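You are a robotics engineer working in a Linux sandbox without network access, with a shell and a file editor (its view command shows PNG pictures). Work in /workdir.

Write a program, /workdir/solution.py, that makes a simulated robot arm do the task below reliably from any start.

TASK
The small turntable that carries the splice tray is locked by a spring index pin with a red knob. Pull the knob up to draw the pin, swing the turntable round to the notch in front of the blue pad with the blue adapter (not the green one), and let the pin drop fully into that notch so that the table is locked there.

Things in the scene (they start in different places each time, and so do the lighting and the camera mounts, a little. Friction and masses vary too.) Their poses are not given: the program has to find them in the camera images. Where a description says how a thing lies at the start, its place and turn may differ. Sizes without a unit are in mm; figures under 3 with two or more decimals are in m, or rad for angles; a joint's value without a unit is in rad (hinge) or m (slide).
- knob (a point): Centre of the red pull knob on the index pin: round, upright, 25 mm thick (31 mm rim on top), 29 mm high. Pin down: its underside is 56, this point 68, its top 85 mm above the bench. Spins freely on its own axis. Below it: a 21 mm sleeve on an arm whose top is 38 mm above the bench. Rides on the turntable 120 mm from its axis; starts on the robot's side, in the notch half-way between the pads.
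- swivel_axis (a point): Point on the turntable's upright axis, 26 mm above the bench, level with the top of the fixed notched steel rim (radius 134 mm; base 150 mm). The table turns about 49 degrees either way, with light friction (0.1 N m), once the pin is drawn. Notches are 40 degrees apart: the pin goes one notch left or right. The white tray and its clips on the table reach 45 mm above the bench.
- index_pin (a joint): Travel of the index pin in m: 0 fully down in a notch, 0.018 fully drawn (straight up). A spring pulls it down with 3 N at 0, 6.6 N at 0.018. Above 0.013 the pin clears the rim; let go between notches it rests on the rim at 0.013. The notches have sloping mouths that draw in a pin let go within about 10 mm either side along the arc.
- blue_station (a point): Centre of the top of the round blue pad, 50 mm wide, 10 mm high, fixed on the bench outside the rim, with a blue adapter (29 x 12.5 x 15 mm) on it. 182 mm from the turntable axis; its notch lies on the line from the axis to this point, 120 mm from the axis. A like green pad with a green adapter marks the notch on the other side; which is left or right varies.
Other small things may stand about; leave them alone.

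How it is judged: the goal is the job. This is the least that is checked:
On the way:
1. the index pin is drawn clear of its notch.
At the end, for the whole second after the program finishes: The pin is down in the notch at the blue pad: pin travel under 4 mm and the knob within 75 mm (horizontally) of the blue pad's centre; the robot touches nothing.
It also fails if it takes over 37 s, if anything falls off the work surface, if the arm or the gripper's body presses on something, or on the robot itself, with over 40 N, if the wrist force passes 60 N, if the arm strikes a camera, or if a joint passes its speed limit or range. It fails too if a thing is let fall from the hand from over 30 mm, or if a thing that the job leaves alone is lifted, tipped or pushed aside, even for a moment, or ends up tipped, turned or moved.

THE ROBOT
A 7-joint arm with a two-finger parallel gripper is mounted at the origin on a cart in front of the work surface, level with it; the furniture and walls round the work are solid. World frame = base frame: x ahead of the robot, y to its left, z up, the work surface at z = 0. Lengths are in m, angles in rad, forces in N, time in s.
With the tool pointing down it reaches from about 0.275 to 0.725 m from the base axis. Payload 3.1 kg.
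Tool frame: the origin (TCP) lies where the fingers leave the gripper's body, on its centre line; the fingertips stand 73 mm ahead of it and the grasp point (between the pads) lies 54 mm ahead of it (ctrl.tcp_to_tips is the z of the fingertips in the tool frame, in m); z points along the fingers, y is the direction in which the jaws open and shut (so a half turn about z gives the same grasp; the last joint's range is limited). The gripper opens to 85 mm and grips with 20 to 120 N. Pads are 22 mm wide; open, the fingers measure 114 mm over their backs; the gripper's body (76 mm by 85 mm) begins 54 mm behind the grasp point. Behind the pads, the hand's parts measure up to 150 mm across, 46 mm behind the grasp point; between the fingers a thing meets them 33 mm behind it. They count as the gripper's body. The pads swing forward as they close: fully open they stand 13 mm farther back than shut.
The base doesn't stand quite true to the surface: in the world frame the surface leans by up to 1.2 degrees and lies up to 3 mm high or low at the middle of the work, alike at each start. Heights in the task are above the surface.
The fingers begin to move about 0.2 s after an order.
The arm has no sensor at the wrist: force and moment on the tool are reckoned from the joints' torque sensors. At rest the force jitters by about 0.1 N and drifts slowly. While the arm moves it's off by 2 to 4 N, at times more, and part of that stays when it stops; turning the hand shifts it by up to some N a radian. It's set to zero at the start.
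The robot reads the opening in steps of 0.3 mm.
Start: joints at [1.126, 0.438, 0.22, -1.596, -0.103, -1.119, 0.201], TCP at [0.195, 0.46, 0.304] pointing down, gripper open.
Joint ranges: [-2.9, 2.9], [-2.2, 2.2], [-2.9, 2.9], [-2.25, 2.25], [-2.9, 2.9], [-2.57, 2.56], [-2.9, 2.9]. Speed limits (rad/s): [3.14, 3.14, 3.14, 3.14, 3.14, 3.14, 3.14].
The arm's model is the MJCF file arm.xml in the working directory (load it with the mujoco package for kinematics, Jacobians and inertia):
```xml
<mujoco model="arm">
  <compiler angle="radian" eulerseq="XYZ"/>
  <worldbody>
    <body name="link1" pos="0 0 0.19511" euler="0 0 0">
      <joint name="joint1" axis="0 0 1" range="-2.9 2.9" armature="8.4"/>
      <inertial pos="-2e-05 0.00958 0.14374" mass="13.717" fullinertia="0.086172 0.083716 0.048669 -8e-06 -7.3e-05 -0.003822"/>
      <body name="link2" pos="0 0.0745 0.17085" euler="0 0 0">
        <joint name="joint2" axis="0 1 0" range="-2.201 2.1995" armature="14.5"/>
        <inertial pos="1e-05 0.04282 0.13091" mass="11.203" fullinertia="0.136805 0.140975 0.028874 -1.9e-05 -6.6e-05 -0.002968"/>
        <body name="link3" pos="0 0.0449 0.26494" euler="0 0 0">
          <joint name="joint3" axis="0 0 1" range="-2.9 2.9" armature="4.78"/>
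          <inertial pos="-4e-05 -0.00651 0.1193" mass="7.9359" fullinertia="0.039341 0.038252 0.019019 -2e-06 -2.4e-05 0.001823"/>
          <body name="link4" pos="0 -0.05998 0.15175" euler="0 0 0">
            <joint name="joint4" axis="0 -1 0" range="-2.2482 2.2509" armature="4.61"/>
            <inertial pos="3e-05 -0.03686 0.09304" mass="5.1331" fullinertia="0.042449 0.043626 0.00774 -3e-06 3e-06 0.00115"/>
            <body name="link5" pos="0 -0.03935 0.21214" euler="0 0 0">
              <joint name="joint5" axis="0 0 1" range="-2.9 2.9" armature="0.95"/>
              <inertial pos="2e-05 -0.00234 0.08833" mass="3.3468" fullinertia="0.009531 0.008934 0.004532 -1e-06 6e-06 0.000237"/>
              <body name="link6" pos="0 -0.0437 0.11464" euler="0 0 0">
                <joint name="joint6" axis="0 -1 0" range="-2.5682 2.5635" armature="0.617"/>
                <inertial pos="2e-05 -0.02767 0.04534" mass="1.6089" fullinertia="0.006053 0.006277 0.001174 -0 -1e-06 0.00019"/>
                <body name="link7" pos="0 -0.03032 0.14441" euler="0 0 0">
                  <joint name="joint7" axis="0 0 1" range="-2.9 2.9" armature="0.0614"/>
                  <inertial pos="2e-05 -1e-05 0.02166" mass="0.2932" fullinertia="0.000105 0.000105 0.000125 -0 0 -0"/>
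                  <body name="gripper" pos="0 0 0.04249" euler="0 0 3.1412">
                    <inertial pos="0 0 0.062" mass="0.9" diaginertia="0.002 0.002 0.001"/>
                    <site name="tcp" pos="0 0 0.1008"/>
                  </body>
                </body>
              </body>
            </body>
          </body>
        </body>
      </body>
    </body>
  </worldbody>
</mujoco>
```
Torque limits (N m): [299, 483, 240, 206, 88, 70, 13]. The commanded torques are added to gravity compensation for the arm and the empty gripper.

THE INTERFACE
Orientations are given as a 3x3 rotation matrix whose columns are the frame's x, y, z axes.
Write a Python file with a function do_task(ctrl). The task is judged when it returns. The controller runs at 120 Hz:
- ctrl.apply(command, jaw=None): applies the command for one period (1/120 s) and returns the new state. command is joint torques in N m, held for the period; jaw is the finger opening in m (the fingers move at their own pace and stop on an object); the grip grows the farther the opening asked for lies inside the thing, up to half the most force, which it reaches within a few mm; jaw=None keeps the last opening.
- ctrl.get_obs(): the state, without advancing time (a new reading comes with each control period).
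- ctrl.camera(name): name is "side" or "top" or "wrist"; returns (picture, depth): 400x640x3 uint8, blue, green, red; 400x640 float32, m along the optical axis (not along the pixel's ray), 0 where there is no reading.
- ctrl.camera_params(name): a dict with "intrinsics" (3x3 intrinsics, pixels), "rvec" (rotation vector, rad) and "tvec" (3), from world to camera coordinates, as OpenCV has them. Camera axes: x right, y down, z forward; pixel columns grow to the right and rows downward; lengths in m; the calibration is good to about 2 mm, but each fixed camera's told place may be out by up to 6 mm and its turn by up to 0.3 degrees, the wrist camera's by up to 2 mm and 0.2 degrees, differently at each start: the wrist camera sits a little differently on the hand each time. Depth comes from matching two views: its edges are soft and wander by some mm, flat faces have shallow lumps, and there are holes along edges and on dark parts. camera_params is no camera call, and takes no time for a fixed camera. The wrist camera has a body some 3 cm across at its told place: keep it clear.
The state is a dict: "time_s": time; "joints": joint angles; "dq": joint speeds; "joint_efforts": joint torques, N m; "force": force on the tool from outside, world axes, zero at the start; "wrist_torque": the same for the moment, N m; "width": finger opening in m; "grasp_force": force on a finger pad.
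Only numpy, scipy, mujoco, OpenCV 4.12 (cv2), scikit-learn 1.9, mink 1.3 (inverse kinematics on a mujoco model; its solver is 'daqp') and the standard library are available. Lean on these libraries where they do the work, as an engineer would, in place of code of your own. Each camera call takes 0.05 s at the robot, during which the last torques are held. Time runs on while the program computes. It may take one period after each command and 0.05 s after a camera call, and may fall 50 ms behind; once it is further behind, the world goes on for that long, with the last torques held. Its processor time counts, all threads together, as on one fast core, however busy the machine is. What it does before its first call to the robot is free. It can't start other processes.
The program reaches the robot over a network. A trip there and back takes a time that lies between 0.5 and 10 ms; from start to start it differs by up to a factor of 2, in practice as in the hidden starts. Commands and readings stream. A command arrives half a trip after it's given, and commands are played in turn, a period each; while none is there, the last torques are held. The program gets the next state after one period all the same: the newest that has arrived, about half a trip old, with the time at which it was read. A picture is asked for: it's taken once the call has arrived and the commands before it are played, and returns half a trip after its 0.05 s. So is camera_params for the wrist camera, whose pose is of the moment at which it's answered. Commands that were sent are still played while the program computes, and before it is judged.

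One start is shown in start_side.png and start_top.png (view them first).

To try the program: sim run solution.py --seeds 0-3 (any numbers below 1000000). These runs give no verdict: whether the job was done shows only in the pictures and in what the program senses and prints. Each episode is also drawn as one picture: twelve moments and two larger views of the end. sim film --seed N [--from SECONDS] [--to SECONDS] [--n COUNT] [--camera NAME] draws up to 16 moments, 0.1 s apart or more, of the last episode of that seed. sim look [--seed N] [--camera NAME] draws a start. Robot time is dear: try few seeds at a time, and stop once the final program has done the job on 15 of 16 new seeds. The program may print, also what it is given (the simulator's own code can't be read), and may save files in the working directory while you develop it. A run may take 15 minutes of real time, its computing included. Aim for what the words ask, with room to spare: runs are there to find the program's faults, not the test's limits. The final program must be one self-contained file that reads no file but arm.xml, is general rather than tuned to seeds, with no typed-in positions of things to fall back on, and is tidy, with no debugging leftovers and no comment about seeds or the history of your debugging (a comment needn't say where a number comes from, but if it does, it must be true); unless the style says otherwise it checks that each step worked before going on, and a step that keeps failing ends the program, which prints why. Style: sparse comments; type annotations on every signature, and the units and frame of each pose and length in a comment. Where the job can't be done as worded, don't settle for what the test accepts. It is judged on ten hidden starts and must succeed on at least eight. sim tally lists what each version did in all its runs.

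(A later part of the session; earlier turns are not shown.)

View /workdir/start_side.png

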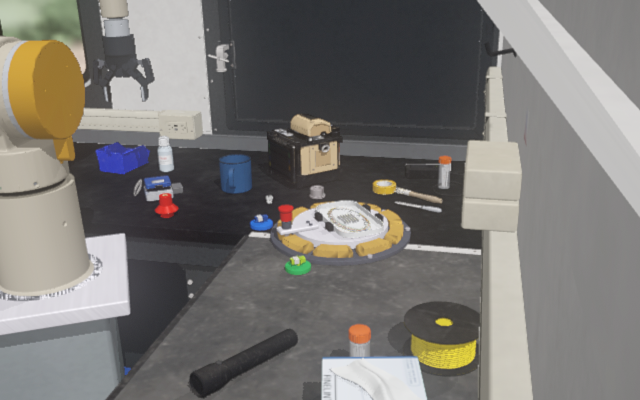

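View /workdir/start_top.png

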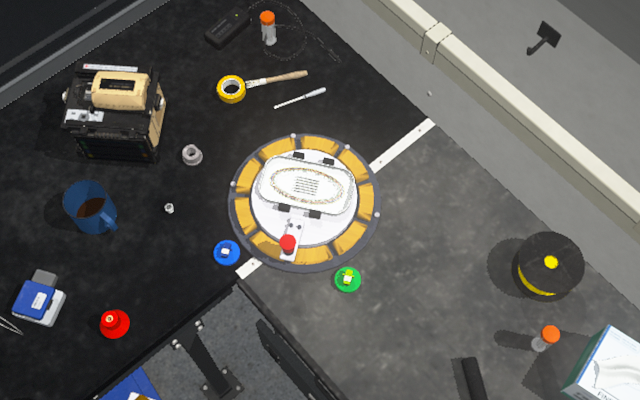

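```bash
cd /workdir; cat > solution.py <<'E'
"""Draw the turntable's index pin, swing the table to the blue pad and lock it there.

Lengths are in m, angles in rad, forces in N, times in s. The table frame has its origin
on the bench under the turntable's axis, z along that axis and x half-way between the pads.
"""
from dataclasses import dataclass
from itertools import product
from typing import Any, Callable

import cv2
import mink
import mujoco
import numpy as np
from scipy.optimize import least_squares
from scipy.spatial.transform import Rotation, Slerp

DT = 1 / 120
TIME_LIMIT = 37.0
ATTEMPT_TIME = 14.0

# Table frame, m; heights are above the bench, with the pin down.
KNOB_ORBIT = 0.120
KNOB_TOP = 0.085
KNOB_WIDTH = 0.031
PAD_ORBIT = 0.182
PAD_HEIGHT = 0.010
PAD_WIDTH = 0.050
BASE_RADIUS = 0.150
PIN_CLEAR = 0.013
PIN_STROKE = 0.018
NOTCH_PITCH = np.radians(40)

GRASP_AHEAD = 0.054  # m, along the tool's z from the TCP
GRASP_BELOW_TOP = 0.007  # m, grasp point under the knob's top
LOOK_HEIGHT = 0.155  # m, TCP over the knob's top
HOVER = 0.045  # m, TCP over its grasp pose
JAW_OPEN = 0.070  # m

BANDWIDTH = 22.0  # rad/s
JOINT_FRICTION = np.array([16.0, 26.0, 8.3, 9.2, 3.6, 3.3, 0.6])  # N m
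TORQUE_LIMIT = np.array([299.0, 483.0, 240.0, 206.0, 88.0, 70.0, 13.0])  # N m
ADMITTANCE = 0.0008  # m/s per N
FORCE_LIMIT = 35.0  # N

HUES = {"red": (-8, 7), "green": (48, 86), "blue": (88, 128)}  # OpenCV hue


class StepFailed(Exception):
    """A step did not have the effect it should."""


def unit(vector: np.ndarray) -> np.ndarray:
    return vector / np.linalg.norm(vector)


def smooth(phase: float) -> float:
    """Minimum-jerk progress for a phase in 0..1."""
    return phase**3 * (10 - 15 * phase + 6 * phase**2)


@dataclass
class Table:
    origin: np.ndarray  # world frame, m
    axes: np.ndarray  # table frame's axes in the world frame
    goal: float  # angle of the blue pad's notch, table frame, rad

    @property
    def up(self) -> np.ndarray:
        return self.axes[:, 2]

    @property
    def hand(self) -> np.ndarray:
        """Tool orientation, world frame: pointing down, camera towards the axis."""
        return self.axes @ np.diag([-1.0, 1.0, -1.0])

    def polar(self, point: np.ndarray) -> tuple[float, float, float]:
        """Radius (m), angle (rad) and height (m) in the table frame of a world point (m)."""
        x, y, z = self.axes.T @ (point - self.origin)
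        return float(np.hypot(x, y)), float(np.arctan2(y, x)), float(z)

    def turned(self, point: np.ndarray, angle: float) -> np.ndarray:
        """A world point (m) after the table has turned by an angle (rad)."""
        return self.origin + Rotation.from_rotvec(angle * self.up).apply(point - self.origin)


def locate_table(knob: np.ndarray, blue: np.ndarray, green: np.ndarray, up: np.ndarray) -> Table:
    """The table from the top centres of the knob and the pads (world frame, m)."""
    middle = (blue + green) / 2 - PAD_HEIGHT * up
    outward = unit(np.cross(up, blue - green))
    if outward @ (middle - knob) < 0:
        outward = -outward
    axes = np.column_stack([outward, np.cross(up, outward), up])
    goal = np.copysign(NOTCH_PITCH, axes[:, 1] @ (blue - green))
    return Table(middle - PAD_ORBIT * np.cos(NOTCH_PITCH) * outward, axes, float(goal))


def layout_error(knob: np.ndarray, blue: np.ndarray, green: np.ndarray) -> float:
    """Largest misfit (m) of three top centres (world frame, m) to the starting layout."""
    pad_to_pad = 2 * PAD_ORBIT * np.sin(NOTCH_PITCH)
    knob_to_pad = abs(PAD_ORBIT * np.exp(1j * NOTCH_PITCH) - KNOB_ORBIT)
    return max(
        abs(np.linalg.norm((blue - green)[:2]) - pad_to_pad),
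        abs(np.linalg.norm((knob - blue)[:2]) - knob_to_pad),
        abs(np.linalg.norm((knob - green)[:2]) - knob_to_pad),
        abs(knob[2] - (blue[2] + green[2]) / 2 - (KNOB_TOP - PAD_HEIGHT)) / 2,
    )


@dataclass
class Blob:
    centre: np.ndarray  # median of its depth points, world frame, m
    outline: np.ndarray  # convex outline, pixels
    width: float  # m


class View:
    """One colour and depth picture with the camera's pose."""

    def __init__(self, ctrl: Any, name: str) -> None:
        params = ctrl.camera_params(name)
        picture, self.depth = ctrl.camera(name)
        self.hsv = cv2.cvtColor(picture, cv2.COLOR_BGR2HSV)
        rotation = Rotation.from_rotvec(np.ravel(params["rvec"])).as_matrix()
        self.eye = -rotation.T @ np.ravel(params["tvec"])  # world frame, m
        self.focal = params["intrinsics"][0, 0]
        self.unproject = rotation.T @ np.linalg.inv(params["intrinsics"])

    def rays(self, pixels: np.ndarray) -> np.ndarray:
        """World-frame rays, per m of depth, through (column, row) pixels."""
        return np.column_stack([pixels, np.ones(len(pixels))]) @ self.unproject.T

    def points(self, mask: np.ndarray) -> np.ndarray:
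        """World points (m) of the masked pixels that have a depth."""
        rows, columns = np.nonzero(mask & (self.depth > 0))
        rays = self.rays(np.column_stack([columns, rows]))
        return self.eye + rays * self.depth[rows, columns, None]

    def blobs(self, colour: str, width: float) -> list[Blob]:
        """Patches of a colour that are roughly as wide as given (m)."""
        low, high = HUES[colour]
        mask = (self.hsv[..., 0].astype(np.int16) - low) % 180 <= high - low
        mask &= (self.hsv[..., 1] > 120) & (self.hsv[..., 2] > 35)
        contours, _ = cv2.findContours(mask.astype(np.uint8), cv2.RETR_EXTERNAL, cv2.CHAIN_APPROX_NONE)
        found = []
        for contour in contours:
            if cv2.contourArea(contour) < 50:
                continue
            outline = cv2.convexHull(contour)
            inside = cv2.fillConvexPoly(np.zeros(mask.shape, np.uint8), outline, 1) > 0
            inside &= mask & (self.depth > 0)
            if inside.sum() < 20:
                continue
            size = 2 * np.sqrt(cv2.contourArea(outline) / np.pi) * np.median(self.depth[inside]) / self.focal
            if 0.65 * width < size < 1.4 * width:
                found.append(Blob(np.median(self.points(inside), axis=0), outline[:, 0], size))
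        return found

    def blob_near(self, colour: str, width: float, guess: np.ndarray, reach: float) -> Blob:
        """The patch nearest to a world point (m), no farther from it than reach (m)."""
        near = [b for b in self.blobs(colour, width) if np.linalg.norm(b.centre - guess) < reach]
        if not near:
            raise StepFailed(f"the wrist camera sees nothing {colour} where it should")
        return min(near, key=lambda b: np.linalg.norm(b.centre - guess))

    def outline_centre(self, blob: Blob, on_plane: np.ndarray, up: np.ndarray) -> np.ndarray:
        """Centroid (world frame, m) of an outline cast on the plane through a world point (m)."""
        rays = self.rays(blob.outline)
        cast = self.eye + rays * ((on_plane - self.eye) @ up / (rays @ up))[:, None]
        moments = cv2.moments((1000 * (cast - on_plane)[:, :2]).astype(np.float32))
        shift = np.array([moments["m10"], moments["m01"]]) / moments["m00"] / 1000
        return on_plane + np.append(shift, -shift @ up[:2] / up[2])

    def knob_top(self, guess: np.ndarray, up: np.ndarray, reach: float) -> np.ndarray:
        """Centre of the knob's top (world frame, m), seen from straight above."""
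        blob = self.blob_near("red", KNOB_WIDTH, guess, reach)
        return self.outline_centre(blob, blob.centre, up)

    def pad_top(self, colour: str, guess: np.ndarray, bench: np.ndarray, up: np.ndarray) -> np.ndarray:
        """Centre of a pad's top (world frame, m), given a world point (m) on the bench."""
        blob = self.blob_near(colour, PAD_WIDTH, guess, 0.035)
        half = PAD_HEIGHT / 2 * up
        return self.outline_centre(blob, bench + half, up) + half

    def bench(self, table: Table) -> tuple[np.ndarray, np.ndarray]:
        """A point (m) on the bench round the turntable and its normal, world frame."""
        grid = np.zeros(self.depth.shape, bool)
        grid[::6, ::6] = True
        points = self.points(grid) - table.origin
        radius = np.hypot(points[:, 0], points[:, 1])
        points = points[(radius > BASE_RADIUS + 0.015) & (radius < 0.32) & (abs(points[:, 2]) < 0.025)]
        if len(points) < 200:
            raise StepFailed("the wrist camera sees too little of the bench")
        design = np.column_stack([points[:, :2], np.ones(len(points))])
        start = [0.0, 0.0, np.median(points[:, 2])]
        a, b, c = least_squares(lambda p: design @ p - points[:, 2], start, loss="cauchy", f_scale=0.001).x
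        return table.origin + [0.0, 0.0, c], unit(np.array([-a, -b, 1.0]))


class Arm:
    """Stiff joint servo that follows a TCP pose and can give way to the force on the tool."""

    def __init__(self, ctrl: Any) -> None:
        self.model = mujoco.MjModel.from_xml_path("arm.xml")
        self.data = mujoco.MjData(self.model)
        self.reference = mink.Configuration(self.model)
        self.task = mink.FrameTask("tcp", "site", position_cost=1.0, orientation_cost=0.3)
        self.limits = [mink.ConfigurationLimit(self.model)]
        self.ctrl = ctrl
        self.obs = ctrl.get_obs()
        self.reference.update(self.obs["joints"])
        self.target, self.rotation = self.pose()  # commanded TCP pose, world frame, m
        self.speed = np.zeros(7)
        self.acceleration = np.zeros(7)
        self.integral = np.zeros(7)
        self.force = np.zeros(3)  # smoothed and tared, world frame, N
        self.force_zero = np.zeros(3)
        self.jaw = JAW_OPEN
        eye = View(ctrl, "wrist").eye
        self.camera_offset = self.rotation.T @ (eye - self.target)  # tool frame, m

    def pose(self) -> tuple[np.ndarray, np.ndarray]:
        """Measured TCP position (m) and orientation, world frame."""
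        self.data.qpos[:] = self.obs["joints"]
        mujoco.mj_kinematics(self.model, self.data)
        site = self.data.site("tcp")
        return site.xpos.copy(), site.xmat.reshape(3, 3).copy()

    def tare(self) -> None:
        self.force_zero += self.force
        self.force = np.zeros(3)

    def torque_for(self, speed: np.ndarray, acceleration: np.ndarray) -> np.ndarray:
        """Inverse dynamics at the measured joint angles, less gravity."""
        torques = np.zeros((2, 7))
        self.data.qpos[:] = self.obs["joints"]
        for torque, share in zip(torques, (0.0, 1.0)):
            self.data.qvel[:] = share * speed
            self.data.qacc[:] = share * acceleration
            mujoco.mj_inverse(self.model, self.data)
            torque[:] = self.data.qfrc_inverse
        return torques[1] - torques[0]

    def step(self) -> None:
        """Servo towards the commanded pose for one period."""
        error = self.reference.q - self.obs["joints"]
        self.task.set_target(mink.SE3.from_rotation_and_translation(mink.SO3.from_matrix(self.rotation), self.target))
        speed = mink.solve_ik(self.reference, [self.task], DT, "daqp", damping=1e-6, limits=self.limits)
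        self.reference.integrate_inplace(speed, DT)
        self.acceleration += 0.3 * (np.clip((speed - self.speed) / DT, -5, 5) - self.acceleration)
        self.speed = speed
        self.integral = np.clip(self.integral + 3 * error * DT, -0.01, 0.01)
        feedback = BANDWIDTH**2 * (error + self.integral) + 1.5 * BANDWIDTH * (speed - self.obs["dq"])
        torque = self.torque_for(speed, self.acceleration + feedback)
        torque += 0.8 * JOINT_FRICTION * np.tanh((speed + 3 * error) / 0.004)
        self.obs = self.ctrl.apply(np.clip(torque, -TORQUE_LIMIT, TORQUE_LIMIT), self.jaw)
        self.force += 0.35 * (self.obs["force"] - self.force_zero - self.force)

    def hold(self, duration: float) -> None:
        for _ in range(round(duration / DT)):
            self.step()

    def travel(self, position: np.ndarray, rotation: np.ndarray) -> None:
        """Move the TCP through free space, round the base, to a world pose (m)."""
        ends = np.array([self.target, position])
        ends = np.column_stack([np.hypot(ends[:, 0], ends[:, 1]), np.arctan2(ends[:, 1], ends[:, 0]), ends[:, 2]])
        turns = Rotation.from_matrix([self.rotation, rotation])
        duration = 0.6 + max(3.0 * np.linalg.norm(position - self.target), 1.2 * (turns[0].inv() * turns[1]).magnitude())
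        progress = smooth(np.linspace(0, 1, round(duration / DT)))
        for share, turn in zip(progress, Slerp([0, 1], turns)(np.clip(progress, 0, 1)).as_matrix()):
            radius, bearing, height = ends[0] + share * (ends[1] - ends[0])
            self.target = np.array([radius * np.cos(bearing), radius * np.sin(bearing), height])
            self.rotation = turn
            self.step()
        self.hold(0.3)
        if np.linalg.norm(self.pose()[0] - position) > 0.004:
            raise StepFailed("the arm did not reach its pose")

    def follow(
        self,
        path: Callable[[float], np.ndarray],
        duration: float,
        slack: tuple[float, float, float] = (np.inf, np.inf, np.inf),
        until: Callable[[], bool] = lambda: False,
    ) -> bool:
        """Move the TCP by path(0..1) (world frame, m); return whether `until` cut the move short.

        Along each tool axis the hand gives way to force beyond its slack (N).
        """
        last = path(0.0)
        for phase in np.linspace(0, 1, round(duration / DT)):
            point = path(smooth(phase))
            force = self.rotation.T @ self.force
            excess = force - np.clip(force, np.negative(slack), slack)
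            self.target = self.target + point - last + self.rotation @ excess * ADMITTANCE * DT
            last = point
            self.step()
            if until():
                return True
            if np.linalg.norm(self.force) > FORCE_LIMIT:
                raise StepFailed(f"the hand met a force of {np.linalg.norm(self.force):.0f} N")
        return False


class Job:
    def __init__(self, ctrl: Any) -> None:
        self.ctrl = ctrl
        self.arm = Arm(ctrl)
        self.table: Table
        self.knob: np.ndarray  # centre of its top, world frame, m
        self.seated_height: float  # of the knob's top with the pin down, table frame, m

    def find_table(self) -> tuple[np.ndarray, np.ndarray]:
        """Place the table roughly with a fixed camera; return the pads' tops (world frame, m)."""
        for name in ("top", "top", "side"):
            view = View(self.ctrl, name)
            kinds = (("red", KNOB_WIDTH), ("blue", PAD_WIDTH), ("green", PAD_WIDTH))
            triples = product(*([b.centre for b in view.blobs(*kind)] for kind in kinds))
            best = min(triples, key=lambda triple: layout_error(*triple), default=None)
            if best is not None and layout_error(*best) < 0.018:
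                self.knob, blue, green = best
                self.table = locate_table(*best, np.array([0.0, 0.0, 1.0]))
                return blue, green
        raise StepFailed("no fixed camera sees the knob between its two pads")

    def look(self) -> View:
        """Measure the knob with the wrist camera straight above it."""
        for _ in range(3):
            aim = self.knob
            beside = self.table.hand[:, :2] @ self.arm.camera_offset[:2]
            self.arm.travel(aim + LOOK_HEIGHT * self.table.up - beside, self.table.hand)
            view = View(self.ctrl, "wrist")
            self.knob = view.knob_top(aim, self.table.up, KNOB_ORBIT)
            if np.linalg.norm((self.knob - aim)[:2]) < 0.02:
                return view
        raise StepFailed("the knob does not stay under the wrist camera")

    def survey(self) -> None:
        blue, green = self.find_table()
        view = self.look()
        bench, up = view.bench(self.table)
        blue, green = view.pad_top("blue", blue, bench, up), view.pad_top("green", green, bench, up)
        self.table = locate_table(self.knob, blue, green, up)
        self.seated_height = self.table.polar(self.knob)[2]
        misfit = layout_error(self.knob, blue, green)
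        if misfit > 0.006:
            raise StepFailed(f"seen close up, the knob and pads are {1000 * misfit:.0f} mm out of place")

    def grasp(self) -> None:
        arm, up = self.arm, self.table.up
        arm.travel(self.knob + (GRASP_AHEAD - GRASP_BELOW_TOP + HOVER) * up, self.table.hand)
        arm.tare()
        if arm.follow(lambda s: -s * HOVER * up, 0.9, until=lambda: arm.force @ up > 10):
            raise StepFailed("the fingers met something on the way down")
        arm.jaw = KNOB_WIDTH + 0.010
        arm.hold(0.5)
        arm.tare()
        for jaw in np.linspace(arm.jaw, KNOB_WIDTH - 0.008, 12):
            arm.jaw = jaw
            arm.follow(lambda s: np.zeros(3), 0.075, slack=(3, 1.5, 3))
        arm.follow(lambda s: np.zeros(3), 0.5, slack=(3, 1.5, 3))
        if abs(arm.obs["width"] - KNOB_WIDTH) > 0.008 or arm.obs["grasp_force"] < 10:
            raise StepFailed(f"no grip on the knob: the jaws stand at {1000 * arm.obs['width']:.0f} mm")

    def pin_travel(self, datum: float) -> float:
        """Pin travel (m), given the TCP's height (table frame, m) with the held pin down."""
        return self.table.polar(self.arm.pose()[0])[2] - datum

    def draw_pin(self, datum: float) -> None:
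        """Pull up to the pin's stop and ease off it; datum is as for pin_travel."""
        arm, up = self.arm, self.table.up
        rise = PIN_STROKE + 0.003 - self.pin_travel(datum)
        arm.follow(lambda s: s * rise * up, 1.8, slack=(3, 3, np.inf), until=lambda: arm.force @ up < -14)
        travel = self.pin_travel(datum)
        if travel < PIN_CLEAR + 0.002:
            raise StepFailed(f"the pin stuck after {1000 * travel:.0f} mm")
        arm.follow(lambda s: -s * 0.001 * up, 0.3, slack=(3, 3, np.inf))

    def swing(self) -> None:
        angle = self.table.goal - self.table.polar(self.knob)[1]
        start = self.knob
        self.arm.follow(lambda s: self.table.turned(start, s * angle), 0.8 + 2.5 * abs(angle), slack=(5, 5, 13))
        self.knob = self.table.turned(start, angle)

    def seat_pin(self, datum: float) -> None:
        """Lower the pin until the notch carries it; datum is as for pin_travel."""
        arm, up = self.arm, self.table.up
        drop = self.pin_travel(datum)
        arm.follow(lambda s: -s * drop * up, 1.4, slack=(3, 3, np.inf), until=lambda: arm.force @ up > 8)

    def let_go(self) -> None:
        arm, up = self.arm, self.table.up
        arm.jaw = JAW_OPEN
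        for _ in range(round(1.5 / DT)):
            arm.step()
            if arm.obs["width"] > JAW_OPEN - 0.005:
                break
        else:
            raise StepFailed("the jaws did not open")
        arm.tare()
        arm.follow(lambda s: s * HOVER * up, 0.7)

    def move_pin(self) -> None:
        lift = self.table.polar(self.knob)[2] - self.seated_height
        try:
            self.grasp()
            datum = self.table.polar(self.arm.pose()[0])[2] - lift
            self.draw_pin(datum)
            self.swing()
            self.seat_pin(datum)
        except StepFailed as failure:
            print(f"Letting go: {failure}.")
        self.let_go()

    def is_locked(self) -> bool:
        self.look()
        _, angle, height = self.table.polar(self.knob)
        travel, miss = height - self.seated_height, (angle - self.table.goal) * KNOB_ORBIT
        print(f"Pin travel {1000 * travel:.1f} mm, {1000 * miss:.1f} mm along the arc from the blue pad's notch.")
        return travel < 0.003 and abs(miss) < 0.008

    def run(self) -> None:
        retry(self.survey)
        while self.arm.obs["time_s"] < TIME_LIMIT - ATTEMPT_TIME:
            self.move_pin()
            if retry(self.is_locked):
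                return
        raise StepFailed("the pin is not down in the blue pad's notch, and no time is left to try again")


def retry(step: Callable[[], Any]) -> Any:
    try:
        return step()
    except StepFailed as failure:
        print(f"Trying again: {failure}.")
        return step()


def do_task(ctrl: Any) -> None:
    try:
        Job(ctrl).run()
        print("Done: the table is locked at the blue pad.")
    except StepFailed as failure:
        print(f"Stopped: {failure}.")
E
cat > mkdev.sh <<'E'
cat solution.py > dev.py; cat >> dev.py <<'F'

import pickle, os
_do=do_task
LOG=[];IMS=[];PH=['init']
_step=Arm.step
def _s(self):
    _step(self); o=self.obs
    LOG.append((PH[0],o['time_s'],self.target.copy(),self.pose()[0],self.force.copy(),o['width'],o['grasp_force'],self.reference.q-o['joints'],self.speed,o['dq']))
Arm.step=_s
_vi=View.__init__
def _v(self,c,n):
    _vi(self,c,n); IMS.append((n,dict(self.__dict__)))
View.__init__=_v
def wrap(n):
    f=getattr(Job,n)
    def g(self,*a):
        PH[0]=n; k=len(LOG); r=f(self,*a); A=self.arm
        F=np.array([A.rotation.T@l[4] for l in LOG[k:]])
        s=f"{n:9s} t={A.obs['time_s']:.1f} Fend={F[-1].round(1)} Fmax={abs(F).max(0).round(1)} w={A.obs['width']*1e3:.1f} g={A.obs['grasp_force']:.0f}"
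        if a: s+=f" travel={self.pin_travel(a[0])*1e3:.1f}"
        if n=='survey': s+=f" knob={self.knob.round(3)} polar={np.round(self.table.polar(self.knob),4)} up={self.table.up.round(4)} goal={self.table.goal:.1f}"
        print(s); return r
    setattr(Job,n,g)
for n in 'survey grasp draw_pin swing seat_pin let_go is_locked'.split(): wrap(n)
def do_task(ctrl):
    _do(ctrl)
    pickle.dump((LOG,IMS),open(f'data/r{len(os.listdir("data")):03d}.pkl','wb'))
F
E
cat > tl.py <<'E'
import pickle,glob,numpy as np,sys
np.set_printoptions(precision=1,suppress=True,linewidth=200,floatmode='fixed')
L,I=pickle.load(open(sorted(glob.glob('data/r*'))[int(sys.argv[1])],'rb'))
for l in L[::int(sys.argv[2])]: print(f'{l[0]:9s} {l[1]:.2f}',l[3]*1e3,'err',(l[2]-l[3])*1e3,'F',l[4],f'w {l[5]*1e3:.1f} g {l[6]:.0f}',l[7]*1e3)
E
sh mkdev.sh; sim run dev.py --seeds 0; python tl.py -1 12
```

```text
seed 0: ran (16.75 s, 0.47 s of it while the program computed)
  peaks (forces smoothed over 0.04 s; joint_speed as a share of its limit): {'wrist_N': 13.95, 'joint_speed': 0.28}
  printed:
    survey    t=3.0 Fend=[4.5 2.3 2. ] Fmax=[5.4 2.7 3.1] w=69.9 g=0 knob=[ 0.464 -0.197  0.086] polar=[ 0.1199 -0.0012  0.0837] up=[ 0.0168 -0.0066  0.9998] goal=-0.7
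    grasp     t=7.0 Fend=[-0.7 -0.9 -6.4] Fmax=[4.6 4.2 6.6] w=27.9 g=59
    draw_pin  t=8.6 Fend=[ 3.4 -1.4 10.9] Fmax=[ 3.8  2.1 17.1] w=27.9 g=61 travel=18.3
    swing     t=11.1 Fend=[-4.2 -2.5  6.5] Fmax=[ 4.3  3.  11.5] w=27.9 g=61
    seat_pin  t=12.5 Fend=[-2.3 -3.6  2.7] Fmax=[4.2 4.  6.6] w=27.9 g=62 travel=0.4
    let_go    t=13.7 Fend=[-2.1  0.9  1.8] Fmax=[3.4 4.2 2.8] w=69.9 g=0
    Pin travel -0.4 mm, 0.3 mm along the arc from the blue pad's notch.
    is_locked t=14.9 Fend=[-0.5  1.6  1.3] Fmax=[2.2 1.6 2.6] w=69.9 g=0
    Done: the table is locked at the blue pad.
seed 0 drawn, picture: /workdir/pics/film_8_0.png
1 run
survey    0.11 [193.4 458.0 298.7] err [-0.0  0.0  0.0] F [ 0.0 -0.0  0.0] w 85.5 g 0 [ 0.1 -0.0  0.0  0.0  0.0  0.0  0.0]
survey    0.21 [193.4 458.0 298.7] err [ 0.3 -0.2 -0.0] F [-0.1 -0.1 -0.1] w 85.5 g 0 [-0.5  0.0 -0.3 -0.0  0.1  0.2 -0.2]
survey    0.31 [195.9 456.7 298.8] err [ 0.2 -0.2 -0.4] F [-1.3 -0.5 -0.1] w 84.8 g 0 [-0.7  0.4 -0.4 -0.5  0.9  1.2 -1.4]
survey    0.41 [202.5 453.0 298.3] err [-0.1  0.2 -0.6] F [-1.7 -0.5  0.6] w 72.1 g 0 [-0.3  0.6 -0.2 -0.6  1.5  2.0 -4.3]
survey    0.51 [213.2 446.9 296.8] err [ 0.0  0.1 -0.3] F [-2.2 -0.2 -1.0] w 69.9 g 0 [-0.4  0.3 -0.2 -0.3  1.0  1.3 -3.0]
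survey    0.61 [229.2 437.2 295.0] err [ 0.0  0.0 -0.2] F [-1.6  0.6 -1.5] w 69.9 g 0 [-0.3  0.2 -0.1 -0.3  0.7  0.9 -1.9]
survey    0.71 [250.2 423.0 292.4] err [ 0.1 -0.0 -0.1] F [-1.8  1.3 -0.9] w 69.9 g 0 [-0.4  0.1 -0.1 -0.2  0.6  0.6 -1.5]
survey    0.81 [275.5 403.7 289.3] err [ 0.1 -0.0 -0.1] F [-1.1  2.5 -0.7] w 69.9 g 0 [-0.4  0.0 -0.1 -0.1  0.5  0.5 -1.3]
survey    0.91 [303.9 378.7 285.6] err [ 0.1 -0.1 -0.1] F [-0.3  1.7 -0.4] w 69.9 g 0 [-0.5  0.1 -0.2 -0.2  0.5  0.5 -1.2]
survey    1.01 [333.9 347.4 281.4] err [ 0.1 -0.1 -0.1] F [ 1.2  1.9 -0.9] w 69.9 g 0 [-0.4  0.1 -0.1 -0.1  0.5  0.4 -1.1]
survey    1.11 [363.3 310.1 276.6] err [ 0.1 -0.2 -0.1] F [ 0.9  1.1 -1.1] w 69.9 g 0 [-0.5  0.1 -0.2 -0.1  0.4  0.4 -1.1]
survey    1.21 [390.6 267.2 271.6] err [ 0.1 -0.2 -0.1] F [ 2.1  1.5 -0.7] w 69.9 g 0 [-0.5  0.1 -0.2 -0.1  0.4  0.3 -0.9]
survey    1.31 [413.8 219.8 266.3] err [ 0.1 -0.2 -0.1] F [1.4 0.2 0.8] w 69.9 g 0 [-0.5  0.1 -0.1 -0.0  0.3  0.3 -0.9]
survey    1.41 [431.7 169.3 260.8] err [ 0.1 -0.2 -0.0] F [ 2.6  1.5 -1.7] w 69.9 g 0 [-0.5  0.0 -0.1 -0.0  0.3  0.2 -0.8]
survey    1.51 [443.6 117.7 255.4] err [ 0.0 -0.1 -0.1] F [ 3.4 -0.1 -0.9] w 69.9 g 0 [-0.3  0.0 -0.1 -0.1  0.2  0.2 -0.6]
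survey    1.61 [449.3  67.0 250.0] err [ 0.1 -0.2 -0.0] F [ 3.4 -0.4 -1.1] w 69.9 g 0 [-0.4  0.1 -0.1  0.0  0.1  0.2 -0.3]
survey    1.71 [449.5  18.8 245.0] err [-0.0 -0.1 -0.0] F [ 3.2 -1.3 -1.3] w 69.9 g 0 [-0.2  0.0 -0.0 -0.0  0.1  0.0 -0.2]
survey    1.81 [445.1 -25.2 240.4] err [-0.0 -0.0 -0.1] F [ 4.5 -2.3 -1.4] w 69.9 g 0 [-0.2  0.1  0.1 -0.0  0.1 -0.0 -0.0]
survey    1.91 [437.4 -63.7 236.1] err [-0.0 -0.0 -0.0] F [ 4.4 -2.5 -1.6] w 69.9 g 0 [-0.0  0.1 -0.0  0.1 -0.1 -0.1  0.2]
survey    2.01 [428.1 -96.4 232.5] err [-0.0  0.0  0.0] F [ 4.3 -1.9 -1.8] w 69.9 g 0 [ 0.1  0.0  0.0  0.0 -0.1 -0.1  0.4]
survey    2.11 [ 418.6 -122.7  229.4] err [-0.0  0.0  0.0] F [ 3.2 -2.8 -2.6] w 69.9 g 0 [ 0.2  0.0  0.0  0.0 -0.2 -0.2  0.6]
survey    2.21 [ 409.9 -142.9  227.1] err [-0.0  0.1  0.0] F [ 3.2 -2.3 -2.1] w 69.9 g 0 [ 0.2  0.0  0.0  0.0 -0.3 -0.2  0.7]
survey    2.31 [ 402.9 -157.3  225.3] err [0.0 0.1 0.0] F [ 1.9 -2.4 -1.2] w 69.9 g 0 [ 0.4  0.0  0.1  0.1 -0.3 -0.2  0.9]
survey    2.41 [ 398.1 -166.6  224.1] err [0.0 0.1 0.0] F [ 2.4 -3.3 -2.4] w 69.9 g 0 [ 0.4 -0.0  0.0  0.0 -0.3 -0.2  1.0]
survey    2.51 [ 395.3 -171.7  223.5] err [0.1 0.1 0.0] F [ 2.9 -3.6 -2.3] w 69.9 g 0 [ 0.5 -0.1  0.1  0.1 -0.3 -0.2  1.1]
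survey    2.61 [ 394.3 -173.6  223.4] err [ 0.0  0.2 -0.1] F [ 3.5 -3.5 -1.9] w 69.9 g 0 [ 0.6  0.3  0.0 -0.1 -0.2  0.1  0.7]
survey    2.71 [ 394.3 -173.7  223.4] err [-0.1 -0.0 -0.2] F [ 3.7 -3.3 -2.0] w 69.9 g 0 [ 0.3  0.4 -0.3 -0.2 -0.1  0.2  0.5]
survey    2.81 [ 394.3 -173.7  223.4] err [-0.1  0.0 -0.2] F [ 3.7 -3.4 -2.0] w 69.9 g 0 [ 0.3  0.4 -0.2 -0.2 -0.1  0.2  0.5]
survey    2.91 [ 394.3 -173.7  223.4] err [-0.1 -0.0 -0.2] F [ 3.7 -3.5 -2.0] w 69.9 g 0 [ 0.3  0.4 -0.3 -0.3 -0.1  0.2  0.5]
grasp     3.06 [ 394.3 -173.7  223.4] err [-0.1  0.0 -0.2] F [ 3.7 -3.5 -2.0] w 69.9 g 0 [ 0.3  0.4 -0.3 -0.2 -0.1  0.2  0.5]
grasp     3.16 [ 394.3 -174.0  222.7] err [0.8 0.0 0.0] F [ 3.2 -3.5 -1.6] w 69.9 g 0 [-0.2  0.4  0.9  1.3 -0.3  0.2  0.6]
grasp     3.26 [ 399.2 -176.1  218.8] err [1.1 0.3 0.6] F [ 1.9 -4.2 -0.3] w 69.9 g 0 [ 0.4 -0.7  1.4  1.7 -1.4 -0.7  1.0]
grasp     3.36 [ 410.9 -179.7  211.9] err [-0.1  0.1  0.7] F [ 1.1 -4.2 -0.1] w 69.9 g 0 [ 0.3 -1.0  0.9  1.1 -2.9 -3.5  2.5]
grasp     3.46 [ 425.7 -184.8  202.9] err [-0.4  0.3  0.5] F [ 0.5 -4.0  0.2] w 69.9 g 0 [ 0.3 -0.6  0.7  1.0 -2.2 -4.1  6.1]
grasp     3.56 [ 440.9 -189.9  193.3] err [-0.2  0.1  0.4] F [ 0.6 -2.9 -0.3] w 69.9 g 0 [ 0.1 -0.3  0.5  0.9 -1.5 -2.9  5.4]
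grasp     3.66 [ 453.9 -194.3  185.2] err [-0.0  0.1  0.1] F [ 1.8 -4.4 -1.7] w 69.9 g 0 [-0.0  0.2  0.5  0.9 -1.1 -1.9  3.6]
grasp     3.76 [ 462.3 -197.0  180.1] err [ 0.0  0.0 -0.1] F [ 1.9 -3.7 -2.1] w 69.9 g 0 [-0.1  0.5  0.4  0.8 -0.7 -1.2  2.3]
grasp     3.86 [ 465.4 -198.1  178.3] err [ 0.0  0.1 -0.2] F [ 1.8 -4.5 -1.4] w 69.9 g 0 [-0.2  0.7  0.5  0.6 -0.5 -0.7  1.3]
grasp     3.96 [ 465.7 -198.1  178.3] err [ 0.0 -0.0 -0.4] F [ 1.3 -4.3 -1.1] w 69.9 g 0 [-0.4  1.0  0.6  0.6 -0.5 -0.6  1.3]
grasp     4.06 [ 465.6 -198.1  178.0] err [ 0.1 -0.0 -0.1] F [ 1.4 -4.1 -1.2] w 69.9 g 0 [-0.3  0.5  0.6  0.6 -0.5 -0.6  1.3]
grasp     4.16 [ 465.6 -198.1  178.1] err [ 0.0  0.0 -0.2] F [ 1.6 -4.1 -1.0] w 69.9 g 0 [-0.4  0.6  0.6  0.5 -0.5 -0.6  1.3]
grasp     4.26 [ 465.6 -198.1  178.1] err [ 0.1 -0.0 -0.2] F [ 0.1 -0.0  0.0] w 69.9 g 0 [-0.4  0.6  0.6  0.6 -0.5 -0.6  1.3]
grasp     4.36 [ 465.3 -197.7  176.5] err [ 0.4 -0.4  0.2] F [ 0.1 -0.3 -0.2] w 69.9 g 0 [-0.3 -0.7  0.1 -0.4 -0.1  2.1  1.0]
grasp     4.46 [ 465.6 -198.1  172.8] err [-0.0  0.0 -0.1] F [ 0.6 -0.4  0.3] w 69.9 g 0 [ 0.4 -0.9 -0.6 -2.5  1.3  4.0 -0.1]
grasp     4.56 [ 465.4 -198.5  165.7] err [ 0.1  0.5 -0.1] F [ 0.8 -0.7  1.3] w 69.9 g 0 [ 0.7 -0.9 -0.8 -1.9  3.2  3.1 -2.1]
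grasp     4.66 [ 465.3 -198.3  156.6] err [ 0.1  0.4 -0.1] F [ 0.2 -0.8  1.1] w 69.9 g 0 [ 0.5 -0.6 -0.6 -1.4  2.6  2.3 -4.4]
grasp     4.76 [ 465.1 -198.1  147.4] err [ 0.1  0.3 -0.1] F [ 0.6 -0.6  0.9] w 69.9 g 0 [ 0.4 -0.3 -0.4 -0.9  1.7  1.6 -6.8]
grasp     4.86 [ 465.0 -198.0  139.8] err [ 0.0  0.2 -0.1] F [ 0.6 -0.8  0.7] w 69.9 g 0 [ 0.3 -0.1 -0.2 -0.7  1.1  1.2 -5.9]
grasp     4.96 [ 465.0 -197.9  135.0] err [-0.1  0.1 -0.2] F [ 0.6 -0.2  0.1] w 69.9 g 0 [ 0.0  0.1 -0.1 -0.5  0.7  0.8 -3.2]
grasp     5.06 [ 465.0 -197.9  133.2] err [-0.0  0.1 -0.2] F [ 0.4 -0.5  0.3] w 69.9 g 0 [-0.2  0.2  0.2 -0.3  0.7  0.5 -2.0]
grasp     5.16 [ 465.1 -198.0  133.3] err [-0.2  0.2 -0.4] F [ 0.3 -0.6  0.6] w 69.9 g 0 [-0.3  0.4  0.3 -0.5  0.8  0.5 -2.0]
grasp     5.26 [ 465.1 -198.0  133.3] err [-0.1  0.2 -0.4] F [ 0.3 -0.7  0.6] w 69.9 g 0 [-0.3  0.3  0.3 -0.5  0.8  0.5 -2.0]
grasp     5.36 [ 465.1 -198.0  133.3] err [-0.2  0.2 -0.4] F [ 0.4 -0.6  0.5] w 65.3 g 0 [-0.3  0.4  0.3 -0.5  0.8  0.5 -2.0]
grasp     5.46 [ 465.1 -198.0  133.3] err [-0.2  0.2 -0.4] F [ 0.3 -0.6  0.5] w 50.7 g 0 [-0.3  0.4  0.3 -0.5  0.8  0.5 -2.0]
grasp     5.56 [ 465.1 -198.0  133.3] err [-0.2  0.2 -0.4] F [ 0.4 -0.6  0.5] w 41.0 g 0 [-0.3  0.4  0.3 -0.5  0.8  0.5 -2.0]
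grasp     5.66 [ 465.1 -198.0  133.3] err [-0.2  0.2 -0.4] F [ 0.0  0.0 -0.0] w 41.0 g 0 [-0.3  0.4  0.3 -0.5  0.8  0.5 -2.0]
grasp     5.76 [ 465.1 -198.0  133.3] err [-0.2  0.2 -0.4] F [ 0.0 -0.0 -0.0] w 41.0 g 0 [-0.3  0.4  0.3 -0.5  0.8  0.5 -2.0]
grasp     5.86 [ 465.1 -198.0  133.3] err [-0.2  0.2 -0.4] F [ 0.1  0.0 -0.0] w 41.0 g 0 [-0.3  0.4  0.3 -0.5  0.8  0.5 -1.3]
grasp     5.96 [ 465.1 -198.0  133.3] err [-0.2  0.2 -0.4] F [ 0.1  0.0 -0.1] w 39.3 g 0 [-0.3  0.4  0.3 -0.5  0.8  0.5 -0.9]
grasp     6.06 [ 465.1 -198.0  133.3] err [-0.2  0.2 -0.4] F [ 0.1 -0.0 -0.0] w 36.7 g 0 [-0.3  0.4  0.3 -0.5  0.8  0.5 -0.9]
grasp     6.16 [ 465.0 -198.0  133.3] err [-0.1  0.2 -0.4] F [ 0.3  0.0 -0.0] w 34.5 g 0 [-0.3  0.4  0.3 -0.4  0.8  0.5 -0.9]
grasp     6.26 [ 465.0 -198.0  133.2] err [-0.0  0.2 -0.3] F [ 0.4 -0.0 -0.1] w 32.8 g 0 [-0.3  0.4  0.3 -0.3  0.8  0.5 -0.9]
grasp     6.36 [ 465.0 -197.8  133.1] err [-0.0  0.0 -0.2] F [0.7 1.0 1.2] w 30.2 g 3 [-0.3  0.2  0.2 -0.3  0.6  0.6 -0.9]
grasp     6.46 [ 465.0 -198.0  133.3] err [-0.1  0.2 -0.4] F [0.1 0.7 4.6] w 28.6 g 36 [-0.3  0.4  0.4 -0.5  0.5  0.7 -0.8]
grasp     6.56 [ 465.0 -198.0  133.4] err [-0.1  0.2 -0.3] F [-0.3  0.8  5.8] w 27.9 g 59 [-0.2  0.2  0.4 -0.3  0.4  0.4 -0.8]
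grasp     6.66 [ 465.0 -198.0  133.4] err [-0.1  0.2  0.0] F [-0.3  0.9  6.3] w 27.9 g 59 [-0.2 -0.3  0.3 -0.3  0.4 -0.2 -0.7]
grasp     6.76 [ 465.0 -198.0  133.4] err [-0.1  0.2  0.3] F [-0.3  0.9  6.4] w 27.9 g 59 [-0.2 -0.7  0.2 -0.1  0.3 -0.8 -0.7]
grasp     6.86 [ 465.0 -198.0  133.4] err [-0.1  0.2  0.5] F [-0.3  0.9  6.4] w 27.9 g 59 [-0.1 -1.2  0.2  0.0  0.2 -1.3 -0.6]
grasp     6.96 [ 465.0 -198.0  133.4] err [-0.0  0.2  0.8] F [-0.3  1.0  6.4] w 27.9 g 59 [-0.0 -1.6  0.1  0.1  0.2 -1.9 -0.5]
draw_pin  7.06 [ 465.0 -198.0  133.4] err [-0.0  0.2  1.0] F [-0.3  0.9  6.4] w 27.9 g 59 [-0.0 -1.9  0.0  0.2  0.1 -2.3 -0.5]
draw_pin  7.16 [ 465.0 -197.9  133.4] err [-0.0  0.2  1.0] F [-0.4  0.6  4.4] w 27.9 g 59 [ 0.0 -1.8 -0.1  0.4  0.1 -2.5 -0.5]
draw_pin  7.26 [ 465.0 -197.9  133.6] err [-0.0  0.1  1.1] F [-0.2 -0.3 -3.6] w 27.9 g 59 [ 0.2 -1.6 -0.4  1.0 -0.1 -3.2 -0.4]
draw_pin  7.36 [ 465.0 -197.7  134.6] err [-0.0 -0.1  0.8] F [ 0.2 -0.8 -4.9] w 27.9 g 59 [ 0.3 -0.8 -0.6  1.2 -0.3 -2.8 -0.3]
draw_pin  7.46 [ 464.9 -197.6  135.5] err [ 0.0 -0.3  0.8] F [ 1.6 -1.4 -5.7] w 27.9 g 59 [ 0.5 -0.6 -1.0  1.6 -0.6 -2.8 -0.1]
draw_pin  7.56 [ 465.0 -197.4  136.9] err [ 0.0 -0.4  0.8] F [ 2.6 -1.2 -6.1] w 27.9 g 59 [ 0.7 -0.3 -1.4  2.0 -1.0 -3.1  0.3]
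draw_pin  7.66 [ 465.1 -197.2  138.6] err [-0.0 -0.6  0.8] F [ 2.7 -0.8 -6.9] w 27.9 g 59 [ 1.0 -0.1 -1.8  1.6 -1.5 -2.2  0.7]
draw_pin  7.76 [ 465.1 -197.3  140.6] err [-0.0 -0.6  0.7] F [ 3.4  0.2 -7.8] w 27.9 g 59 [ 1.4 -0.1 -1.7  1.1 -2.2 -1.5  1.2]
draw_pin  7.86 [ 465.1 -197.4  142.9] err [ 0.0 -0.5  0.6] F [ 3.7  1.0 -8.0] w 27.9 g 59 [ 1.7 -0.0 -1.4  0.7 -3.0 -0.9  1.8]
draw_pin  7.96 [ 465.2 -197.3  145.2] err [ 0.0 -0.5  0.5] F [ 3.4  0.1 -8.5] w 27.9 g 59 [ 1.3 -0.1 -0.9  0.6 -3.5 -0.6  2.3]
draw_pin  8.06 [ 465.3 -197.3  147.4] err [ 0.0 -0.6  0.4] F [ 3.4 -0.0 -8.7] w 27.9 g 59 [ 0.9 -0.1 -0.5  0.5 -3.7 -0.5  2.9]
draw_pin  8.16 [ 465.3 -197.3  149.5] err [ 0.1 -0.6  0.4] F [ 3.6  1.0 -9.0] w 27.9 g 59 [ 0.6 -0.1 -0.6  0.4 -2.7 -0.1  3.4]
draw_pin  8.26 [ 465.3 -197.5  151.3] err [ 0.1 -0.5  0.3] F [ 3.3  1.1 -9.0] w 27.9 g 59 [ 0.6 -0.1 -0.6  0.3 -2.1  0.1  3.9]
draw_pin  8.36 [ 465.3 -197.5  151.7] err [ 0.1 -0.5  0.5] F [  3.6  -0.1 -13.1] w 27.9 g 61 [ 0.6 -0.3 -0.7  0.5 -1.8 -0.1  4.1]
draw_pin  8.46 [ 465.3 -197.5  151.8] err [ 0.2 -0.5 -0.1] F [  3.5   0.0 -13.8] w 27.9 g 61 [ 0.4  0.6 -0.5  0.4 -1.8  0.9  4.0]
draw_pin  8.56 [ 465.3 -197.5  151.7] err [ 0.2 -0.5 -0.5] F [  3.6   0.5 -11.6] w 27.9 g 61 [ 0.3  1.2 -0.2  0.1 -1.7  1.9  3.9]
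swing     8.66 [ 465.3 -197.5  151.7] err [ 0.3 -0.5 -0.5] F [  3.5   0.5 -11.1] w 27.9 g 61 [ 0.3  1.3 -0.2  0.2 -1.7  1.9  4.0]
swing     8.76 [ 465.3 -197.5  151.7] err [ 0.3 -0.4 -0.5] F [  3.5   0.3 -11.2] w 27.9 g 61 [ 0.5  1.2 -0.1  0.1 -1.6  1.9  4.2]
swing     8.86 [ 465.6 -196.6  151.7] err [ 0.1 -0.7 -0.5] F [  2.7  -0.7 -11.1] w 27.9 g 61 [-0.2  1.2 -0.2 -0.0 -1.3  2.1  4.6]
swing     8.96 [ 465.9 -195.6  151.7] err [ 0.1 -0.7 -0.5] F [  1.8  -1.1 -10.5] w 27.9 g 61 [-0.2  1.0 -0.3 -0.4 -1.0  2.5  1.9]
swing     9.06 [ 466.4 -194.1  151.7] err [ 0.1 -0.5 -0.5] F [  0.6  -1.6 -10.7] w 27.9 g 61 [-0.2  0.8 -0.3 -0.8 -0.6  2.9  0.9]
swing     9.16 [ 467.1 -192.1  151.7] err [ 0.1 -0.2 -0.5] F [-0.6 -1.5 -9.4] w 27.9 g 61 [-0.1  0.6  0.0 -0.6 -0.0  2.1  0.6]
swing     9.26 [ 468.1 -189.2  151.7] err [ 0.1  0.0 -0.4] F [-1.1 -1.7 -7.6] w 27.9 g 61 [-0.1  0.5  0.1 -0.5  0.7  1.8  0.6]
swing     9.36 [ 469.5 -185.5  151.6] err [ 0.2  0.1 -0.4] F [-0.6 -1.1 -7.1] w 27.9 g 61 [-0.1  0.4 -0.0 -0.6  1.3  2.0  0.5]
swing     9.46 [ 471.0 -181.5  151.2] err [0.4 0.3 0.1] F [-0.3 -1.9 -7.2] w 27.9 g 61 [ 0.1 -0.4 -0.1 -0.2  2.0  1.3  0.4]
swing     9.56 [ 473.0 -176.8  150.9] err [0.6 0.4 0.3] F [ 1.0 -2.7 -7.5] w 27.9 g 61 [ 0.1 -0.6 -0.2  0.6  2.5  0.2  0.4]
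swing     9.66 [ 475.7 -171.9  150.6] err [0.5 0.4 0.6] F [-0.8 -2.6 -7.2] w 27.9 g 61 [ 0.0 -0.9 -0.3  1.0  2.7 -0.8  0.4]
swing     9.76 [ 478.7 -166.7  150.6] err [0.4 0.4 0.6] F [-2.9 -1.8 -7.4] w 27.9 g 61 [-0.1 -0.8 -0.1  1.5  2.4 -2.0  0.4]
swing     9.86 [ 482.0 -161.7  150.9] err [0.5 0.5 0.3] F [-3.0 -1.1 -6.7] w 27.9 g 61 [-0.2 -0.5  0.4  1.0  2.0 -1.0  0.4]
swing     9.96 [ 485.5 -156.8  151.1] err [0.6 0.7 0.1] F [-3.5 -1.3 -5.9] w 27.9 g 61 [-0.2 -0.4  1.2  0.8  1.2 -0.4  0.3]
swing     10.06 [ 489.3 -151.9  151.1] err [0.5 0.5 0.0] F [-4.4 -0.5 -6.4] w 27.9 g 61 [-0.2 -0.3  1.3  0.6  0.1 -0.1  0.2]
swing     10.16 [ 493.4 -147.2  151.0] err [0.3 0.1 0.1] F [-2.9  0.7 -5.9] w 27.9 g 61 [-0.1 -0.2  0.9  0.3 -1.2 -0.3  0.1]
swing     10.26 [ 497.5 -143.0  150.9] err [-0.0 -0.3  0.1] F [-2.4 -0.0 -6.6] w 27.9 g 61 [-0.1 -0.1  0.6  0.2 -2.7 -0.8  0.1]
swing     10.36 [ 501.0 -139.7  150.9] err [-0.1 -0.3  0.1] F [-2.5 -0.1 -6.3] w 27.9 g 61 [-0.1 -0.1  0.4  0.1 -2.2 -0.6 -0.0]
swing     10.46 [ 504.2 -137.0  150.9] err [-0.0 -0.2  0.1] F [-2.5  1.2 -6.8] w 27.9 g 61 [-0.1  0.0  0.2  0.1 -1.5 -0.3 -0.2]
swing     10.56 [ 506.8 -134.8  150.9] err [-0.0 -0.2  0.1] F [-2.8  1.7 -6.8] w 27.9 g 61 [-0.1 -0.0  0.1  0.0 -1.2 -0.1 -0.3]
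swing     10.66 [ 509.0 -133.1  150.8] err [-0.0 -0.2  0.1] F [-2.4  1.7 -6.6] w 27.9 g 61 [-0.1 -0.1  0.1 -0.0 -0.9 -0.1 -0.3]
swing     10.76 [ 510.5 -132.0  150.9] err [ 0.0 -0.2  0.0] F [-2.7  2.1 -6.3] w 27.9 g 61 [-0.1  0.0  0.1  0.0 -0.7  0.1 -0.3]
swing     10.86 [ 511.6 -131.2  150.9] err [ 0.0 -0.2  0.0] F [-2.8  2.3 -6.0] w 27.9 g 61 [-0.1  0.0  0.1  0.0 -0.7  0.1 -0.4]
swing     10.96 [ 512.1 -130.9  150.9] err [ 0.1 -0.1 -0.1] F [-3.0  3.0 -6.3] w 27.9 g 61 [ 0.0  0.1  0.3  0.0 -1.0  0.1 -0.2]
swing     11.06 [ 512.2 -130.9  151.0] err [ 0.2  0.1 -0.1] F [-3.5  3.6 -6.4] w 27.9 g 61 [ 0.3  0.4  0.4  0.3 -1.3 -0.0  0.2]
seat_pin  11.16 [ 512.2 -130.9  151.0] err [ 0.2  0.1 -0.1] F [-3.5  3.6 -6.5] w 27.9 g 61 [ 0.3  0.4  0.4  0.3 -1.3 -0.1  0.3]
seat_pin  11.26 [ 512.2 -130.9  151.0] err [ 0.1  0.1 -0.2] F [-3.5  3.5 -6.5] w 27.9 g 61 [ 0.4  0.3  0.3 -0.0 -1.2  0.3  0.2]
seat_pin  11.36 [ 512.2 -130.9  150.7] err [ 0.0  0.1 -0.3] F [-3.3  3.8 -6.2] w 27.9 g 61 [ 0.4  0.2  0.4 -0.8 -1.0  1.2  0.0]
seat_pin  11.46 [ 512.1 -130.8  149.6] err [ 0.1  0.0 -0.1] F [-1.2  2.8 -6.0] w 27.9 g 61 [ 0.4 -0.5  0.1 -1.6 -0.5  2.6 -0.2]
seat_pin  11.56 [ 512.1 -130.7  148.3] err [ 0.0 -0.0 -0.2] F [-1.4  2.5 -5.3] w 27.9 g 61 [ 0.2 -0.3 -0.1 -1.5 -0.0  2.5 -0.5]
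seat_pin  11.66 [ 512.1 -130.7  146.3] err [-0.0 -0.1 -0.1] F [-1.6  2.5 -4.6] w 27.9 g 61 [ 0.0 -0.2 -0.2 -1.0  0.5  1.8 -0.9]
seat_pin  11.76 [ 512.1 -130.6  144.1] err [-0.0 -0.1 -0.1] F [-1.0  2.4 -4.1] w 27.9 g 61 [-0.3 -0.2 -0.2 -0.7  1.1  1.3 -1.4]
seat_pin  11.86 [ 512.1 -130.6  141.8] err [-0.0 -0.1 -0.2] F [-0.7  2.8 -4.0] w 27.9 g 61 [-0.7 -0.0 -0.2 -0.4  1.7  1.0 -1.9]
seat_pin  11.96 [ 512.0 -130.6  139.4] err [-0.1 -0.1 -0.2] F [ 0.0  3.4 -3.8] w 27.9 g 62 [-1.0 -0.0 -0.1 -0.3  2.2  0.8 -2.3]
seat_pin  12.06 [ 512.0 -130.5  137.3] err [-0.1 -0.1 -0.2] F [-0.3  3.3 -3.7] w 27.9 g 62 [-1.3 -0.0  0.0 -0.2  2.7  0.7 -2.8]
seat_pin  12.16 [ 512.0 -130.5  135.5] err [-0.1 -0.1 -0.2] F [-0.2  3.6 -3.2] w 27.9 g 62 [-1.6 -0.0  0.2 -0.2  3.0  0.7 -3.1]
seat_pin  12.26 [ 511.9 -130.6  134.2] err [-0.0  0.0 -0.2] F [-0.5  4.2 -3.1] w 27.9 g 62 [-0.9  0.0  0.3 -0.2  1.7  0.6 -3.2]
seat_pin  12.36 [ 512.0 -130.6  133.5] err [-0.1  0.0 -0.3] F [-1.3  4.0 -2.8] w 27.9 g 62 [-1.0  0.1  0.5 -0.4  1.5  0.7 -3.3]
seat_pin  12.46 [ 512.0 -130.6  133.4] err [-0.1  0.1 -0.4] F [-1.5  4.1 -2.8] w 27.9 g 62 [-1.0  0.2  0.6 -0.5  1.4  1.0 -3.3]
let_go    12.56 [ 512.0 -130.6  133.4] err [-0.1  0.1 -0.5] F [-1.4  4.0 -2.7] w 27.9 g 62 [-0.9  0.3  0.6 -0.5  1.4  1.0 -3.2]
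let_go    12.66 [ 512.0 -130.6  133.4] err [-0.1  0.1 -0.5] F [-1.3  4.0 -2.6] w 27.9 g 62 [-0.9  0.3  0.7 -0.6  1.2  1.0 -3.2]
let_go    12.76 [ 512.0 -130.6  133.4] err [-0.1  0.2 -0.4] F [-1.1  4.6 -2.7] w 29.2 g 19 [-0.5  0.3  0.6 -0.6  1.0  1.0 -1.3]
let_go    12.86 [ 512.6 -131.3  133.9] err [-0.7  0.9 -1.0] F [2.3 0.7 0.9] w 43.5 g 0 [-0.2  1.0  1.0 -1.1  1.8 -0.1 -1.3]
let_go    12.96 [ 512.4 -130.8  133.5] err [-0.5  0.3 -0.6] F [2.2 0.5 0.4] w 58.5 g 0 [-0.5  0.6  0.3 -0.6  1.7 -0.0 -1.3]
let_go    13.06 [ 512.4 -131.0  133.5] err [-0.4  0.5 -0.5] F [ 0.0 -0.0 -0.1] w 69.9 g 0 [-0.3  0.5  0.4 -0.6  1.7 -0.2 -1.3]
let_go    13.16 [ 512.5 -130.7  134.3] err [-0.5  0.3  1.4] F [ 0.1  0.1 -1.2] w 69.9 g 0 [ 0.1 -2.2 -0.6  1.0  0.9 -5.3 -0.8]
let_go    13.26 [ 513.1 -130.5  142.1] err [-1.0 -0.0  1.4] F [-0.6 -0.5 -2.6] w 69.9 g 0 [ 1.1 -1.3 -1.7  1.7 -1.0 -7.3  0.8]
let_go    13.36 [ 513.0 -130.7  153.8] err [-0.7  0.1  1.1] F [-2.2 -1.1 -1.8] w 69.9 g 0 [ 2.5 -0.7 -1.5  1.2 -3.4 -5.4  3.3]
let_go    13.46 [ 513.1 -130.5  165.7] err [-0.6 -0.2  0.8] F [-3.3  0.5 -1.4] w 69.9 g 0 [ 1.6 -0.5 -1.2  0.7 -2.8 -3.7  5.9]
let_go    13.56 [ 512.9 -130.7  173.9] err [-0.3  0.0  0.8] F [-3.1  0.9 -1.2] w 69.9 g 0 [ 1.3 -0.7 -0.8  0.7 -1.9 -2.6  7.8]
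let_go    13.66 [ 512.8 -130.6  177.0] err [-0.1 -0.1  0.8] F [-2.5 -0.2 -1.6] w 69.9 g 0 [ 0.9 -0.8 -0.8  0.6 -1.3 -1.9  6.3]
is_locked 13.76 [ 512.6 -130.6  176.9] err [ 0.0 -0.1  1.0] F [-2.1 -0.3 -2.3] w 69.9 g 0 [ 1.2 -1.3 -1.0  0.6 -1.3 -1.7  3.2]
is_locked 13.86 [ 511.5 -130.3  180.0] err [-1.1  0.3 -0.2] F [-1.3 -0.3 -1.8] w 69.9 g 0 [ 0.5 -0.3 -0.4 -1.5  0.2 -1.5  2.1]
is_locked 13.96 [ 503.8 -128.3  186.4] err [-0.7  0.7 -0.5] F [-2.1  0.0 -1.6] w 69.9 g 0 [-0.0  0.3  0.0 -1.0  2.3 -0.7 -0.5]
is_locked 14.06 [ 491.4 -124.3  196.7] err [-0.6  0.6 -0.6] F [-1.1  0.9 -1.8] w 69.9 g 0 [-0.1  0.6  0.1 -0.8  2.1 -0.6 -4.2]
is_locked 14.16 [ 475.4 -119.2  209.3] err [-0.1  0.3 -0.5] F [-1.2  0.6 -1.6] w 69.9 g 0 [-0.0  0.4  0.1 -0.8  1.5  1.0 -6.6]
is_locked 14.26 [ 459.6 -114.3  222.2] err [-0.1  0.2 -0.3] F [-1.7  0.3 -0.7] w 69.9 g 0 [ 0.1  0.1 -0.0 -0.9  1.0  1.1 -3.8]
is_locked 14.36 [ 446.6 -110.3  232.8] err [-0.1  0.2 -0.1] F [-1.5 -0.1 -1.1] w 69.9 g 0 [ 0.2 -0.2 -0.1 -0.8  0.7  0.7 -2.5]
is_locked 14.46 [ 438.4 -107.8  239.3] err [-0.1  0.2  0.1] F [-1.2 -1.1 -0.9] w 69.9 g 0 [ 0.3 -0.5 -0.2 -0.5  0.6  0.3 -1.6]
is_locked 14.56 [ 435.3 -106.9  241.6] err [-0.0  0.2  0.2] F [-1.3 -1.2 -0.9] w 69.9 g 0 [ 0.3 -0.7 -0.3 -0.2  0.7 -0.1 -1.1]
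is_locked 14.66 [ 435.2 -106.9  241.6] err [-0.1  0.2  0.4] F [-0.8 -1.4 -1.5] w 69.9 g 0 [ 0.6 -1.0 -0.5 -0.2  0.7 -0.3 -1.1]
is_locked 14.76 [ 435.3 -106.8  241.9] err [-0.2  0.2  0.1] F [-1.0 -1.3 -1.4] w 69.9 g 0 [ 0.5 -0.4 -0.4 -0.3  0.7 -0.3 -1.1]
is_locked 14.86 [ 435.2 -106.8  241.8] err [-0.1  0.2  0.2] F [-1.0 -1.4 -1.4] w 69.9 g 0 [ 0.5 -0.6 -0.5 -0.2  0.7 -0.3 -1.1]
```

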